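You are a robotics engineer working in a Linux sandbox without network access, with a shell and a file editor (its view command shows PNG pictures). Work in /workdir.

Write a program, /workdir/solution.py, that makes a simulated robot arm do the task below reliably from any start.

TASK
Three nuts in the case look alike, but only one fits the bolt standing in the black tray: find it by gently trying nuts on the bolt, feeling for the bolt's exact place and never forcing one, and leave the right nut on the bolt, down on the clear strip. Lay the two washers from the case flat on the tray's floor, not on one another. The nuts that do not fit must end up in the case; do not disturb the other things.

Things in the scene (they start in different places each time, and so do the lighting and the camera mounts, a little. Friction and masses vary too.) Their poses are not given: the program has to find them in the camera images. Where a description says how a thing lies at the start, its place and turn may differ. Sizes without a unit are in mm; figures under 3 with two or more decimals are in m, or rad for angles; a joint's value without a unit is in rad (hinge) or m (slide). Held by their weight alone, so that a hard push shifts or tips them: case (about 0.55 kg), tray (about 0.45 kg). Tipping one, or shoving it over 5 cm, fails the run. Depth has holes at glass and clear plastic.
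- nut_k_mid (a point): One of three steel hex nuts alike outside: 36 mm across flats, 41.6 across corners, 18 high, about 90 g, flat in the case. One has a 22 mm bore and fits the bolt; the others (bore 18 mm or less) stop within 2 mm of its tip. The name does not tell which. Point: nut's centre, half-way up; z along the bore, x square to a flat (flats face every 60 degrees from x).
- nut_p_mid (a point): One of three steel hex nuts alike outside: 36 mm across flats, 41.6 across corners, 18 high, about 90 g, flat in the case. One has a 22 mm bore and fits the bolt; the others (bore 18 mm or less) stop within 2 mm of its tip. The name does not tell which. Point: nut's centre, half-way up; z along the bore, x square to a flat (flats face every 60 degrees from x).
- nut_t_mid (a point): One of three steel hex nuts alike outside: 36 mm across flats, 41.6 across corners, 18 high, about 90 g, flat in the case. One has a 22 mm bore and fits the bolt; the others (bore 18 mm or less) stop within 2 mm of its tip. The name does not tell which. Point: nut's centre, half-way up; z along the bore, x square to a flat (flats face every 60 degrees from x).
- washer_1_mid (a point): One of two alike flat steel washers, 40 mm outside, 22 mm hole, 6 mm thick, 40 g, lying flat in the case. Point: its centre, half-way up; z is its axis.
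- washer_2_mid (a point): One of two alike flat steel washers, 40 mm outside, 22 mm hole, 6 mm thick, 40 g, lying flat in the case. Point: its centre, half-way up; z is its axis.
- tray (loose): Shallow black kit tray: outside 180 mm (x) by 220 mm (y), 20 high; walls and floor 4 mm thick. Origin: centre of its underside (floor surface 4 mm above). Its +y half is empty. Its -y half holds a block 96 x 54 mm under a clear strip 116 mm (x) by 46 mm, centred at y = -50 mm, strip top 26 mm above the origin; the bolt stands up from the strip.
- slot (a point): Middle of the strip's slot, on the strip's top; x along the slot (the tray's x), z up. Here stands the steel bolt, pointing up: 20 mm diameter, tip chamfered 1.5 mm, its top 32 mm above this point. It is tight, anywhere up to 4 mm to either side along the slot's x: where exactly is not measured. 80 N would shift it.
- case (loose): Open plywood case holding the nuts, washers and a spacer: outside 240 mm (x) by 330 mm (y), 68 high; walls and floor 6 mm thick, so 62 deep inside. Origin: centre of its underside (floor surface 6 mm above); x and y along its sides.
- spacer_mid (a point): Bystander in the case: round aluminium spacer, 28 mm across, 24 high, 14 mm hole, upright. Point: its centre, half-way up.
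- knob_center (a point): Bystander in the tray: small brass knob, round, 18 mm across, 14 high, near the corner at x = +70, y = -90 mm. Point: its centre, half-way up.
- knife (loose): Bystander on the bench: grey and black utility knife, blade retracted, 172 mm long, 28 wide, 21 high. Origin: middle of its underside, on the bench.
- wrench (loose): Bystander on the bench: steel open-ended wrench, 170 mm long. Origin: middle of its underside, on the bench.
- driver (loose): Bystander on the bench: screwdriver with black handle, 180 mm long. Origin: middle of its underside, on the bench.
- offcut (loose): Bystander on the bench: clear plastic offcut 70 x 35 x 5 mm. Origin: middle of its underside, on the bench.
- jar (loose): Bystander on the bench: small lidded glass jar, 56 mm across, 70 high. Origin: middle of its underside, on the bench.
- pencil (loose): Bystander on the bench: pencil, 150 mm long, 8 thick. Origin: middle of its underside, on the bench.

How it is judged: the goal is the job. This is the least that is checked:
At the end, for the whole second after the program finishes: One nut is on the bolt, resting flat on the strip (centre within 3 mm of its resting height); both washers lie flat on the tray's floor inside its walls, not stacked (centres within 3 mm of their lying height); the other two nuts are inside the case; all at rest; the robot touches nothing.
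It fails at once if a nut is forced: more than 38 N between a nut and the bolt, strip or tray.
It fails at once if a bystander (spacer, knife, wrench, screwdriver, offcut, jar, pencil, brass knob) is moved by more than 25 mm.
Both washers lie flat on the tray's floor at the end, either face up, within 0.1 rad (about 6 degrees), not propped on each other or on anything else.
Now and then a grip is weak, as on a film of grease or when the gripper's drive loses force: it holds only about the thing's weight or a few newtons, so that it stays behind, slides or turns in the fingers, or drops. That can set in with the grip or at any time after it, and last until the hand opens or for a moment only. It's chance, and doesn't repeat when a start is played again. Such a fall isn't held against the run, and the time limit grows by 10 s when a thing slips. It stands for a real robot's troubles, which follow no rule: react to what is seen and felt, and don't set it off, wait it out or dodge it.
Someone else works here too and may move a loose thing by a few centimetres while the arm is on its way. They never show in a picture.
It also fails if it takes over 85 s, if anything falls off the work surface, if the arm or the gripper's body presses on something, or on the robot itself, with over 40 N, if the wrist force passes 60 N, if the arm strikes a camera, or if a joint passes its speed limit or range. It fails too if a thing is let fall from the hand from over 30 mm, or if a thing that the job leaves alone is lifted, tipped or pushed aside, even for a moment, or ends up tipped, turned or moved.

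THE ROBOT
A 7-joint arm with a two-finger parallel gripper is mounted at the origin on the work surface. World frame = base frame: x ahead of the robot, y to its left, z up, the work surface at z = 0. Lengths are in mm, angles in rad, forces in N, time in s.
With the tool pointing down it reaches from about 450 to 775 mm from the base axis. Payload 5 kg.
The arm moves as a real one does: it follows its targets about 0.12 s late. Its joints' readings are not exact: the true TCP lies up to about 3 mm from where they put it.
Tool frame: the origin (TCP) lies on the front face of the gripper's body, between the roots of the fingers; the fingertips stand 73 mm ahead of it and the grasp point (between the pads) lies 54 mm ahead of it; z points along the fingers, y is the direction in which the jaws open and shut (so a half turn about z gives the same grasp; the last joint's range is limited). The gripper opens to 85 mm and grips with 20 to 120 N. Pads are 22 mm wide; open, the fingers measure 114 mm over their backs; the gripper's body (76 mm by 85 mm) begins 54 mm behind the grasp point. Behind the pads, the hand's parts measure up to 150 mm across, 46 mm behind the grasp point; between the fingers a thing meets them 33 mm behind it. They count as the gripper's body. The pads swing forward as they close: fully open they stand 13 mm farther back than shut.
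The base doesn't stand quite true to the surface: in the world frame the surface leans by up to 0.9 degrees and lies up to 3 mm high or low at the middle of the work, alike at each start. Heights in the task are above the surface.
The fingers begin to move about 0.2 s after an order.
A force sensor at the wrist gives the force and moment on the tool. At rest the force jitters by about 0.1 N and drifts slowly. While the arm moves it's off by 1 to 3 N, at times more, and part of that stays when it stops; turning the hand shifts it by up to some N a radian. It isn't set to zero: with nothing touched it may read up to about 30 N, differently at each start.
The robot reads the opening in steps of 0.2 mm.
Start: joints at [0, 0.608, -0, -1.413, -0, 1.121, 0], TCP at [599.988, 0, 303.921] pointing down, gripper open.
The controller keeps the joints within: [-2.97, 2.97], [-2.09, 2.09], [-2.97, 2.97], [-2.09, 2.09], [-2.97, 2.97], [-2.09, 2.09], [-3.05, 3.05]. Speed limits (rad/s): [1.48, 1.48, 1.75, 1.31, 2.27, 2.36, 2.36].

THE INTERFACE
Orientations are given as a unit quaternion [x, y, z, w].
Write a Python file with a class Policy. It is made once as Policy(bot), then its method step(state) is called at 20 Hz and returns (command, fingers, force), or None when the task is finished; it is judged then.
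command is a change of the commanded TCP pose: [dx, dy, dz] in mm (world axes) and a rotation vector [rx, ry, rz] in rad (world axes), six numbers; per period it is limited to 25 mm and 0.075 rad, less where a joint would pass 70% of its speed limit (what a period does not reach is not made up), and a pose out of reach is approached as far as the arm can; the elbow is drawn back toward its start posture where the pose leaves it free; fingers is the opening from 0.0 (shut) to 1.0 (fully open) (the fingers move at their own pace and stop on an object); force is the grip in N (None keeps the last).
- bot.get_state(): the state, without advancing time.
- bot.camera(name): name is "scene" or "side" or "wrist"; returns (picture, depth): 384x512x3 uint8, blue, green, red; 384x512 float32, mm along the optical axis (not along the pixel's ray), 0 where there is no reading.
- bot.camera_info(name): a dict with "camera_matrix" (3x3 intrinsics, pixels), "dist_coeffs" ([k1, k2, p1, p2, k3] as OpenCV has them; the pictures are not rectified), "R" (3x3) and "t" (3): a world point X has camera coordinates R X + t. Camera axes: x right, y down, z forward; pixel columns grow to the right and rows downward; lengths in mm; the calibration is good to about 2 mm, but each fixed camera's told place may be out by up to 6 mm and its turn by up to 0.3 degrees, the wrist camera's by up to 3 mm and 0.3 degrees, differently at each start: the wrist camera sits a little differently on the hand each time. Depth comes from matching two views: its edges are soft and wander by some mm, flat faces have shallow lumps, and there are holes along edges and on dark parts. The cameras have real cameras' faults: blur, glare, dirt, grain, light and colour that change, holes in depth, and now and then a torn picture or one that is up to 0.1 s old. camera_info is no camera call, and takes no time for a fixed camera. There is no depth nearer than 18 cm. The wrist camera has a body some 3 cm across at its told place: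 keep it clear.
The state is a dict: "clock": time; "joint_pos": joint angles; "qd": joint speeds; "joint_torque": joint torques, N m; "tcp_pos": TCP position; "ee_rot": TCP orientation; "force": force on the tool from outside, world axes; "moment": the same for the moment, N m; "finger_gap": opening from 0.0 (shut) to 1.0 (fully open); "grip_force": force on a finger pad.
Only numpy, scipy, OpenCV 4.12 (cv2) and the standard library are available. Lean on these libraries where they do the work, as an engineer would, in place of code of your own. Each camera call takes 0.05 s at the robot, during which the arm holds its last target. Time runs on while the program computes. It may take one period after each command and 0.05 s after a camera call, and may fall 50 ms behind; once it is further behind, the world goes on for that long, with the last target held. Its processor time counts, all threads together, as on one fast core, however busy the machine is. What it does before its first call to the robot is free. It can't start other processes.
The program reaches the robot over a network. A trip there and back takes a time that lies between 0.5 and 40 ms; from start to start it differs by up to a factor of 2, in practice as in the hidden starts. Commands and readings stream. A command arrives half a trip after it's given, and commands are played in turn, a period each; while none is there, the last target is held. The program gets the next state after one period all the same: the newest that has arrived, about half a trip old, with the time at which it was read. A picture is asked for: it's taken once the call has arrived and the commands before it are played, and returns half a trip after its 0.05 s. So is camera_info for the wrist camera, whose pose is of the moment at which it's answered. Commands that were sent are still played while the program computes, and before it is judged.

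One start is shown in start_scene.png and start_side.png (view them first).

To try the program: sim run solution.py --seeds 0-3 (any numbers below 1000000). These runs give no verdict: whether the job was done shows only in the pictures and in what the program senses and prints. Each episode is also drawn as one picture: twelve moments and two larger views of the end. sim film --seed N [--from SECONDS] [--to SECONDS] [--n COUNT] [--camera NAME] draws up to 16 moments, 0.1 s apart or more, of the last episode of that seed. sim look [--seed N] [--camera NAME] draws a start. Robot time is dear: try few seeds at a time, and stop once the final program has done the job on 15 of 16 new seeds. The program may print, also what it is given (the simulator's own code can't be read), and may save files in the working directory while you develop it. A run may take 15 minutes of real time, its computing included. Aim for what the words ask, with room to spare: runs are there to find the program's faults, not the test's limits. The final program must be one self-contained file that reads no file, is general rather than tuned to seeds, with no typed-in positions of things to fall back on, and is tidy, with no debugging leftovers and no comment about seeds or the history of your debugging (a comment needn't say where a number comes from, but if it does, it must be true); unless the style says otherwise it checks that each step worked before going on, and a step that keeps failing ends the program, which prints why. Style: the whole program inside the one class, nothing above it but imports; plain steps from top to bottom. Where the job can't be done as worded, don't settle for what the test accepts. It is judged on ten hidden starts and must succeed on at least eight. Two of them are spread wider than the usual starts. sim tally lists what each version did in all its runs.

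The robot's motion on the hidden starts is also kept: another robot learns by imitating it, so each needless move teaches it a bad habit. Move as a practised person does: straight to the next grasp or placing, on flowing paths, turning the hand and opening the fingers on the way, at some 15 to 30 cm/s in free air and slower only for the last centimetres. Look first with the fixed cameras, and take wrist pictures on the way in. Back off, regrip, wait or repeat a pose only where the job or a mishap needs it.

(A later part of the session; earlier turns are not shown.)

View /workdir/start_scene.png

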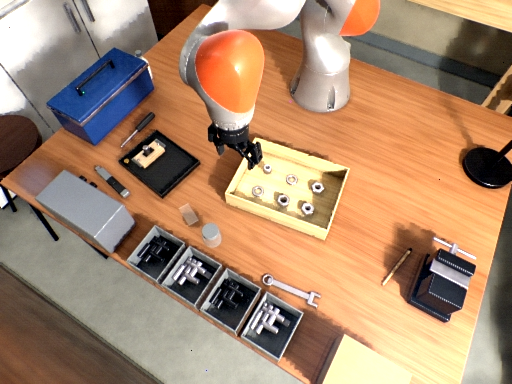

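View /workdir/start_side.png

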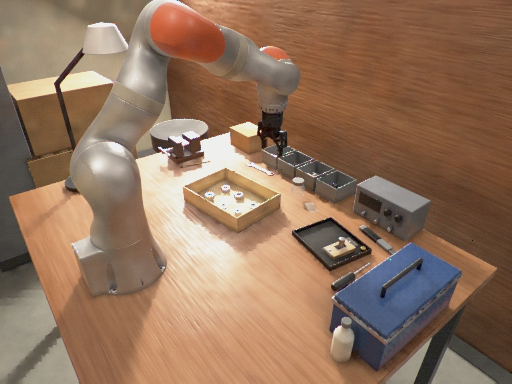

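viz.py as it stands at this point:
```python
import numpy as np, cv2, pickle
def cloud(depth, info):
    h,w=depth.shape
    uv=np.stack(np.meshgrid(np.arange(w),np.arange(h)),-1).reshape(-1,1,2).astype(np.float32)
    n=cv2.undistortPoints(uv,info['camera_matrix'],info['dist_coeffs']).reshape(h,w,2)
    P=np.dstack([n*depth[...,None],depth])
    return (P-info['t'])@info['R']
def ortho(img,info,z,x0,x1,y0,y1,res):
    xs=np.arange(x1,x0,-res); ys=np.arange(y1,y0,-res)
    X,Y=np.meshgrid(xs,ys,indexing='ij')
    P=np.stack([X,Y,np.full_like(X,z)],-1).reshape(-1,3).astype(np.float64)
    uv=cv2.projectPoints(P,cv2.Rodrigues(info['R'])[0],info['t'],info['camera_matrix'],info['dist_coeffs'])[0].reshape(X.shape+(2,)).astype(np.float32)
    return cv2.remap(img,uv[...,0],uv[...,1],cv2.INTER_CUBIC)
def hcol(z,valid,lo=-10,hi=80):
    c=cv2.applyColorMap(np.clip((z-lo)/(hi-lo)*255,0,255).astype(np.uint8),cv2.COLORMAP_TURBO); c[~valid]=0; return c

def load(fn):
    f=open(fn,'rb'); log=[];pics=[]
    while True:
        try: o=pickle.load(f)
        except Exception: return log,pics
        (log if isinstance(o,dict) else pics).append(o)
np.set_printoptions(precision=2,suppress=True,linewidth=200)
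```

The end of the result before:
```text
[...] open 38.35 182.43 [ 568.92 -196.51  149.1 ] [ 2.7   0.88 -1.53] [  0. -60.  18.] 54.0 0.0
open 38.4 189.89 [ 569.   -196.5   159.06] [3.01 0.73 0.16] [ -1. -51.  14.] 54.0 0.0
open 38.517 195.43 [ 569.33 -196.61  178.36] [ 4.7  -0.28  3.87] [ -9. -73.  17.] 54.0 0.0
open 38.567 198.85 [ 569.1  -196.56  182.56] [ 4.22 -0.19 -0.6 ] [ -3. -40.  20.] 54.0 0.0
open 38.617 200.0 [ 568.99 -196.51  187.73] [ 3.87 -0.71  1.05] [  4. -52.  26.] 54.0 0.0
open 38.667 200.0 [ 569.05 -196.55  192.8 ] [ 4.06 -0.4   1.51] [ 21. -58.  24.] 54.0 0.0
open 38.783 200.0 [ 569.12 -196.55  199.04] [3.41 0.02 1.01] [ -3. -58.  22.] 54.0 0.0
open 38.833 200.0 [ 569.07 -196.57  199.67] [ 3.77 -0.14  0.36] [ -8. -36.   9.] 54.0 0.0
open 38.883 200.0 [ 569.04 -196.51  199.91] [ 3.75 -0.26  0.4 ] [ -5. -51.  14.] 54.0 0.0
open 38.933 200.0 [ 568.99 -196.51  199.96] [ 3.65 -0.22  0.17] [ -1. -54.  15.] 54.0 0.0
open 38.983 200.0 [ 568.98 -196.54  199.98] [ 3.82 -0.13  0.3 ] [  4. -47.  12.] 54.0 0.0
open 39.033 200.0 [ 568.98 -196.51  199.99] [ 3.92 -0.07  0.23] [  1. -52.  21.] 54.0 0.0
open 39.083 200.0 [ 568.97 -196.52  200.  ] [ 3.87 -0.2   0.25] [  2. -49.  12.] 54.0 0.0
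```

```bash
cd /workdir; cat >> viz.py <<'E'
from scipy.spatial.transform import Rotation as Ro
def handeye(st,info):
    Rh=Ro.from_quat(st['ee_rot']).as_matrix(); return info['R']@Rh, info['R']@st['tcp_pos']+info['t']
def winfo(st,he,info):
    Rh=Ro.from_quat(st['ee_rot']).as_matrix(); R=he[0]@Rh.T
    return dict(info,R=R,t=he[1]-R@st['tcp_pos'])
E
python3 - <<'E'
from viz import *
log,pics=load('/workdir/data/p1.pkl')
i0=pics[0][4]; he=handeye(pics[0][5],i0); print(he, -he[0].T@he[1])
for p in pics:
    if p[4]: w=winfo(p[5],he,i0); print(w['t']-p[4]['t'])
sel=[6,11,15,19,21,22,25,29]
r=[]
for i in sel:
    p=pics[i]; P=cloud(p[1][1],winfo(p[3],he,i0)); r.append(np.hstack([p[1][0],hcol(P[...,2],p[1][1]>0,0,70)]))
cv2.imwrite('w.png',np.vstack([np.hstack(r[i:i+2]) for i in range(0,8,2)]))
for p in pics:
    if p[0] in('bolt250','bolt220','held'):
        P=cloud(p[1][1],winfo(p[3],he,i0))[p[1][1]>0]; Q=P[np.hypot(P[:,0]-483,P[:,1]-245)<25]
        if len(Q)==0: continue
        top=np.percentile(Q[:,2],95); T=Q[Q[:,2]>top-2.5]; print(p[0],T.mean(0),len(T)); continue
    P=cloud(p[1][1],winfo(p[3],he,i0))[p[1][1]>0]; Q=P[np.hypot(P[:,0]-569,P[:,1]+196)<40]
    if len(Q)<100: continue
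    fl=np.percentile(Q[:,2],30); T=Q[Q[:,2]>fl+15]; print(p[0],T.mean(0),fl.round(2),len(T),p[3]['tcp_pos']-p[2]['tcp_pos'])
import itertools
for tag in('bolt0','bolt1','bolt2','bolt3'):
    L=[l for l in log if l['tag']==tag]; F=np.array([l['force'] for l in L]);M=np.array([l['moment'] for l in L])
    f=F[-6:].mean(0)-F[-22:-14].mean(0); m=M[-6:].mean(0)-M[-22:-14].mean(0)
    print(tag,L[-1]['tcp_pos'],f,m,[( np.array([(-Lz*f[0]-m[1])/f[2],(m[0]-Lz*f[1])/f[2]])*1000) for Lz in(.205,.215,.225)])
E
```

View /workdir/w.png

```text
(array([[ 0.  ,  1.  ,  0.  ],
       [-0.96,  0.  , -0.28],
       [-0.28,  0.  ,  0.96]]), array([-17.69,  50.22,  88.86])) [ 73.17  17.66 -71.18]
[ 0.  0. -0.]
[0.03 0.03 0.02]
[ 0.01  0.03 -0.01]
start [ 569.09 -196.74   28.23] 10.29 616 [-0.   -0.02  0.01]
mov [ 568.87 -198.15   27.88] 9.93 602 [-0.81 -1.89 -0.4 ]
mov [ 567.34 -201.41   27.35] 9.27 635 [-2.19 -5.59 -0.94]
mov [ 565.9  -204.2    26.72] 8.66 615 [-3.46 -8.74 -1.45]
mov [ 564.63 -205.95   26.39] 8.21 664 [ -4.34 -11.    -1.87]
mov [ 564.58 -205.74   26.32] 8.19 673 [ -4.24 -10.73  -1.8 ]
mov [ 564.21 -205.98   26.19] 8.04 744 [ -4.29 -10.78  -1.83]
mov [ 563.55 -206.2    26.08] 7.79 736 [ -4.42 -11.06  -1.91]
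mov [ 564.12 -204.07   26.42] 8.11 800 [-3.49 -8.76 -1.47]
mov [ 564.99 -201.33   26.77] 8.53 799 [-2.29 -5.62 -0.96]
mov [ 565.56 -197.83   27.5 ] 9.09 842 [-0.75 -1.89 -0.31]
over [ 566.75 -196.42   27.67] 9.35 855 [ 0.01 -0.01  0.02]
over [ 566.72 -196.16   27.65] 9.38 855 [-0.02 -0.02 -0.01]
over [ 566.42 -196.22   27.73] 9.36 845 [ 0.01 -0.01  0.  ]
over [ 566.71 -196.4    27.66] 9.41 837 [ 0.01 -0.03 -0.  ]
nut200 [ 567.9  -197.26   27.89] 9.68 1240 [-0.01  0.02 -0.01]
nut200 [ 567.87 -197.32   27.89] 9.69 1238 [ 0.   -0.01  0.02]
nut200 [ 567.88 -197.32   27.88] 9.7 1233 [-0.01  0.02 -0.03]
nut200 [ 568.05 -197.36   27.88] 9.71 1223 [-0.   -0.05  0.02]
nut170 [ 568.02 -197.31   27.96] 9.67 1571 [-0.   -0.05 -0.01]
nut170 [ 568.17 -197.39   27.89] 9.69 1582 [ 0.02  0.05 -0.01]
bolt250 [484.06 245.67  61.28] 364
bolt250 [484.5  245.71  61.33] 354
bolt250 [484.22 245.69  61.19] 367
bolt220 [484.24 246.05  61.26] 497
bolt220 [483.85 245.56  61.2 ] 448
bolt220 [484.13 245.93  61.19] 479
mov [nan nan nan] 21.65 0 [ 0.17 -0.06 13.81]
mov [ 568.62 -195.98   39.25] 21.0 1722 [ 0.14 -0.08 13.01]
mov [ 568.47 -195.73   31.74] 13.57 1275 [ 0.06 -0.02  4.66]
after [ 568.38 -195.61   27.82] 9.68 1237 [0.02 0.06 0.01]
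bolt0 [483.09 245.04 131.63] [-3.25 -1.4  15.1 ] [-0.24  0.62 -0.01] [array([3.15, 3.09]), array([5.3 , 4.02]), array([7.45, 4.94])]
bolt1 [491.13 245.01 131.69] [-2.42 -1.99 17.58] [-0.4   0.83  0.04] [array([-18.8,   0.5]), array([-17.42,   1.63]), array([-16.04,   2.76])]
bolt2 [483.05 253.04 131.78] [-5.03 -2.1  23.08] [-0.73  1.12 -0.05] [array([ -3.77, -12.81]), array([ -1.59, -11.9 ]), array([  0.59, -10.99])]
bolt3 [475.13 245.09 131.79] [-4.58 -1.8  23.64] [-0.37  0.84 -0.  ] [array([ 4.28, -0.  ]), array([6.22, 0.76]), array([8.16, 1.52])]
<stdin>:18: RuntimeWarning: Mean of empty slice.
numpy/_core/_methods.py:136: RuntimeWarning: invalid value encountered in divide
  ret = um.true_divide(
```

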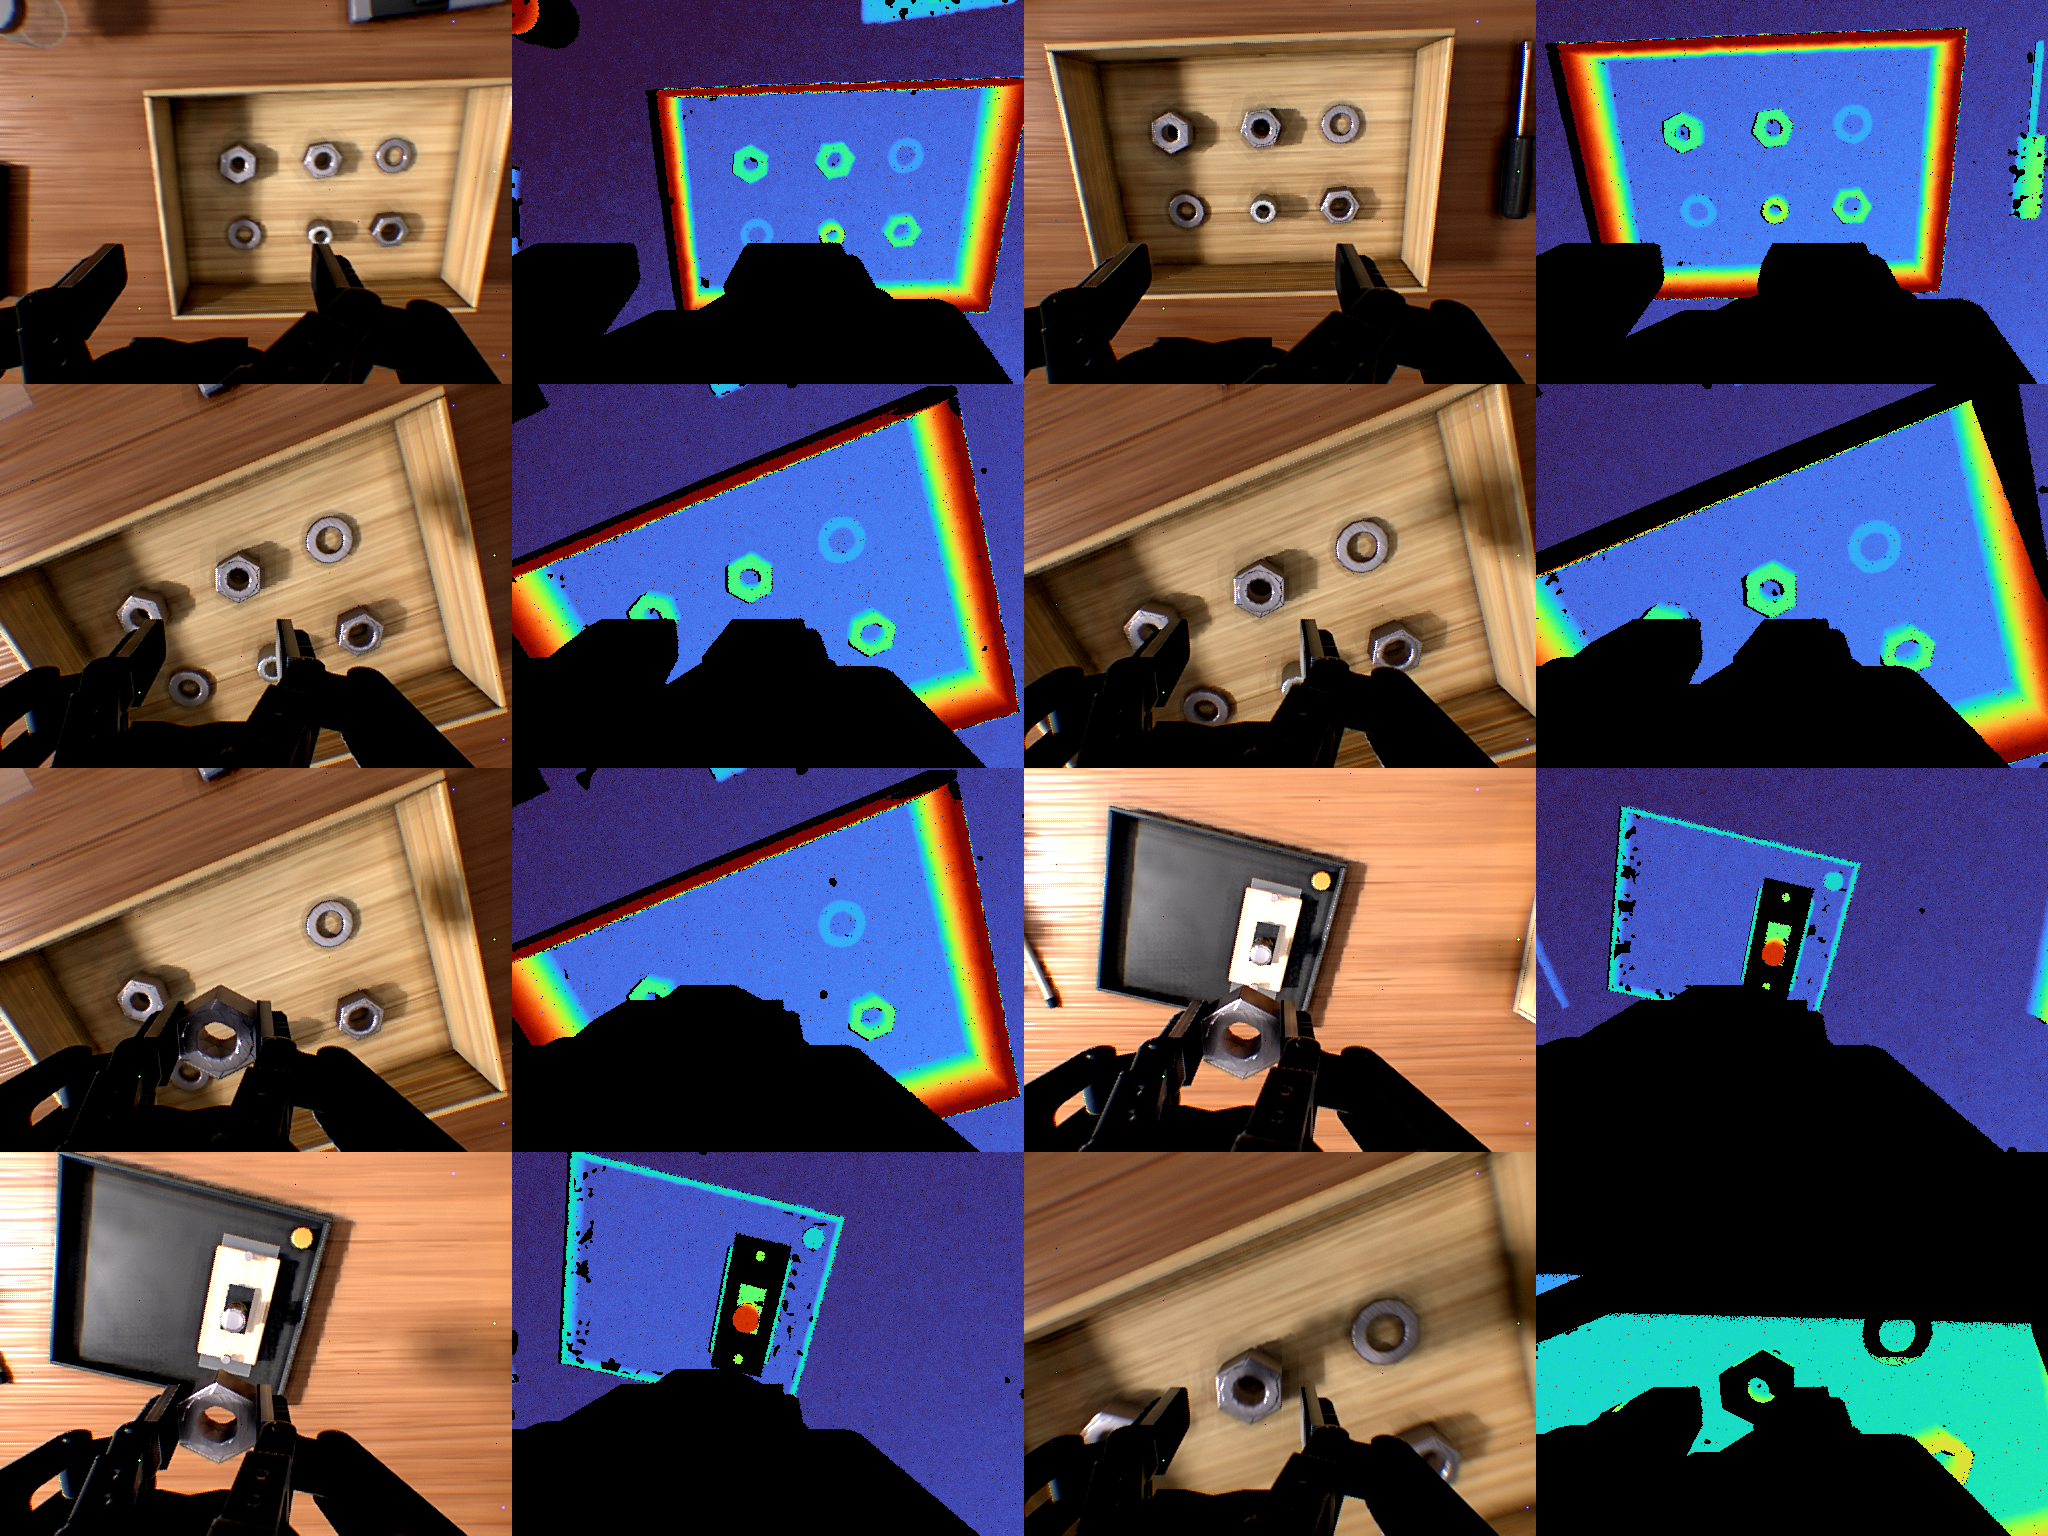

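```bash
cd /workdir; python3 - <<'E'
from viz import *
log,pics=load('/workdir/data/p1.pkl')
i0=pics[0][4]; he=handeye(pics[0][5],i0)
r=[]
for i in (21,22,25):
    p=pics[i]; im,dp=p[1]
    a=cv2.resize(im[200:300,170:310],None,fx=5,fy=5,interpolation=cv2.INTER_NEAREST); m=cv2.resize((dp[200:300,170:310]>0).astype(np.uint8),None,fx=5,fy=5,interpolation=cv2.INTER_NEAREST)
    b=a.copy(); b[cv2.morphologyEx(m,cv2.MORPH_GRADIENT,np.ones((2,2)))>0]=(0,255,0)
    ang=np.arange(6)*np.pi/3
    for z in (70.9,52.9):
        H=np.c_[20.8*np.cos(ang)-0.6,20.8*np.sin(ang)+1.1,np.full(6,z)]
        uv=cv2.projectPoints(H,cv2.Rodrigues(he[0])[0],he[1],i0['camera_matrix'],i0['dist_coeffs'])[0][:,0]
        cv2.polylines(b,[((uv-[170,200]+.5)*5).astype(np.int32)],True,(0,0,255))
    r.append(b)
    print([int(np.argmax(cv2.medianBlur((dp==0).astype(np.uint8),3)[205:,u]))+205 for u in range(205,290,2)],uv[0])
cv2.imwrite('w.png',np.hstack(r))
E
```

View /workdir/w.png

```text
[217, 217, 217, 217, 217, 217, 217, 217, 217, 217, 218, 219, 221, 221, 222, 223, 225, 226, 227, 228, 229, 230, 231, 232, 232, 232, 232, 232, 232, 232, 231, 232, 232, 235, 242, 243, 243, 243, 243, 244, 245, 247, 258] [219.2  228.14]
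[217, 216, 205, 205, 205, 205, 205, 205, 205, 205, 205, 205, 205, 205, 205, 205, 205, 205, 205, 205, 205, 205, 205, 205, 205, 205, 205, 232, 209, 232, 232, 232, 232, 235, 211, 243, 243, 243, 243, 245, 246, 229, 223] [219.2  228.14]
[205, 205, 205, 205, 205, 205, 205, 205, 205, 211, 212, 212, 210, 205, 205, 205, 205, 205, 205, 205, 205, 205, 205, 205, 232, 232, 232, 232, 232, 232, 232, 232, 232, 240, 242, 242, 242, 242, 220, 245, 246, 251, 259] [219.2  228.14]
```

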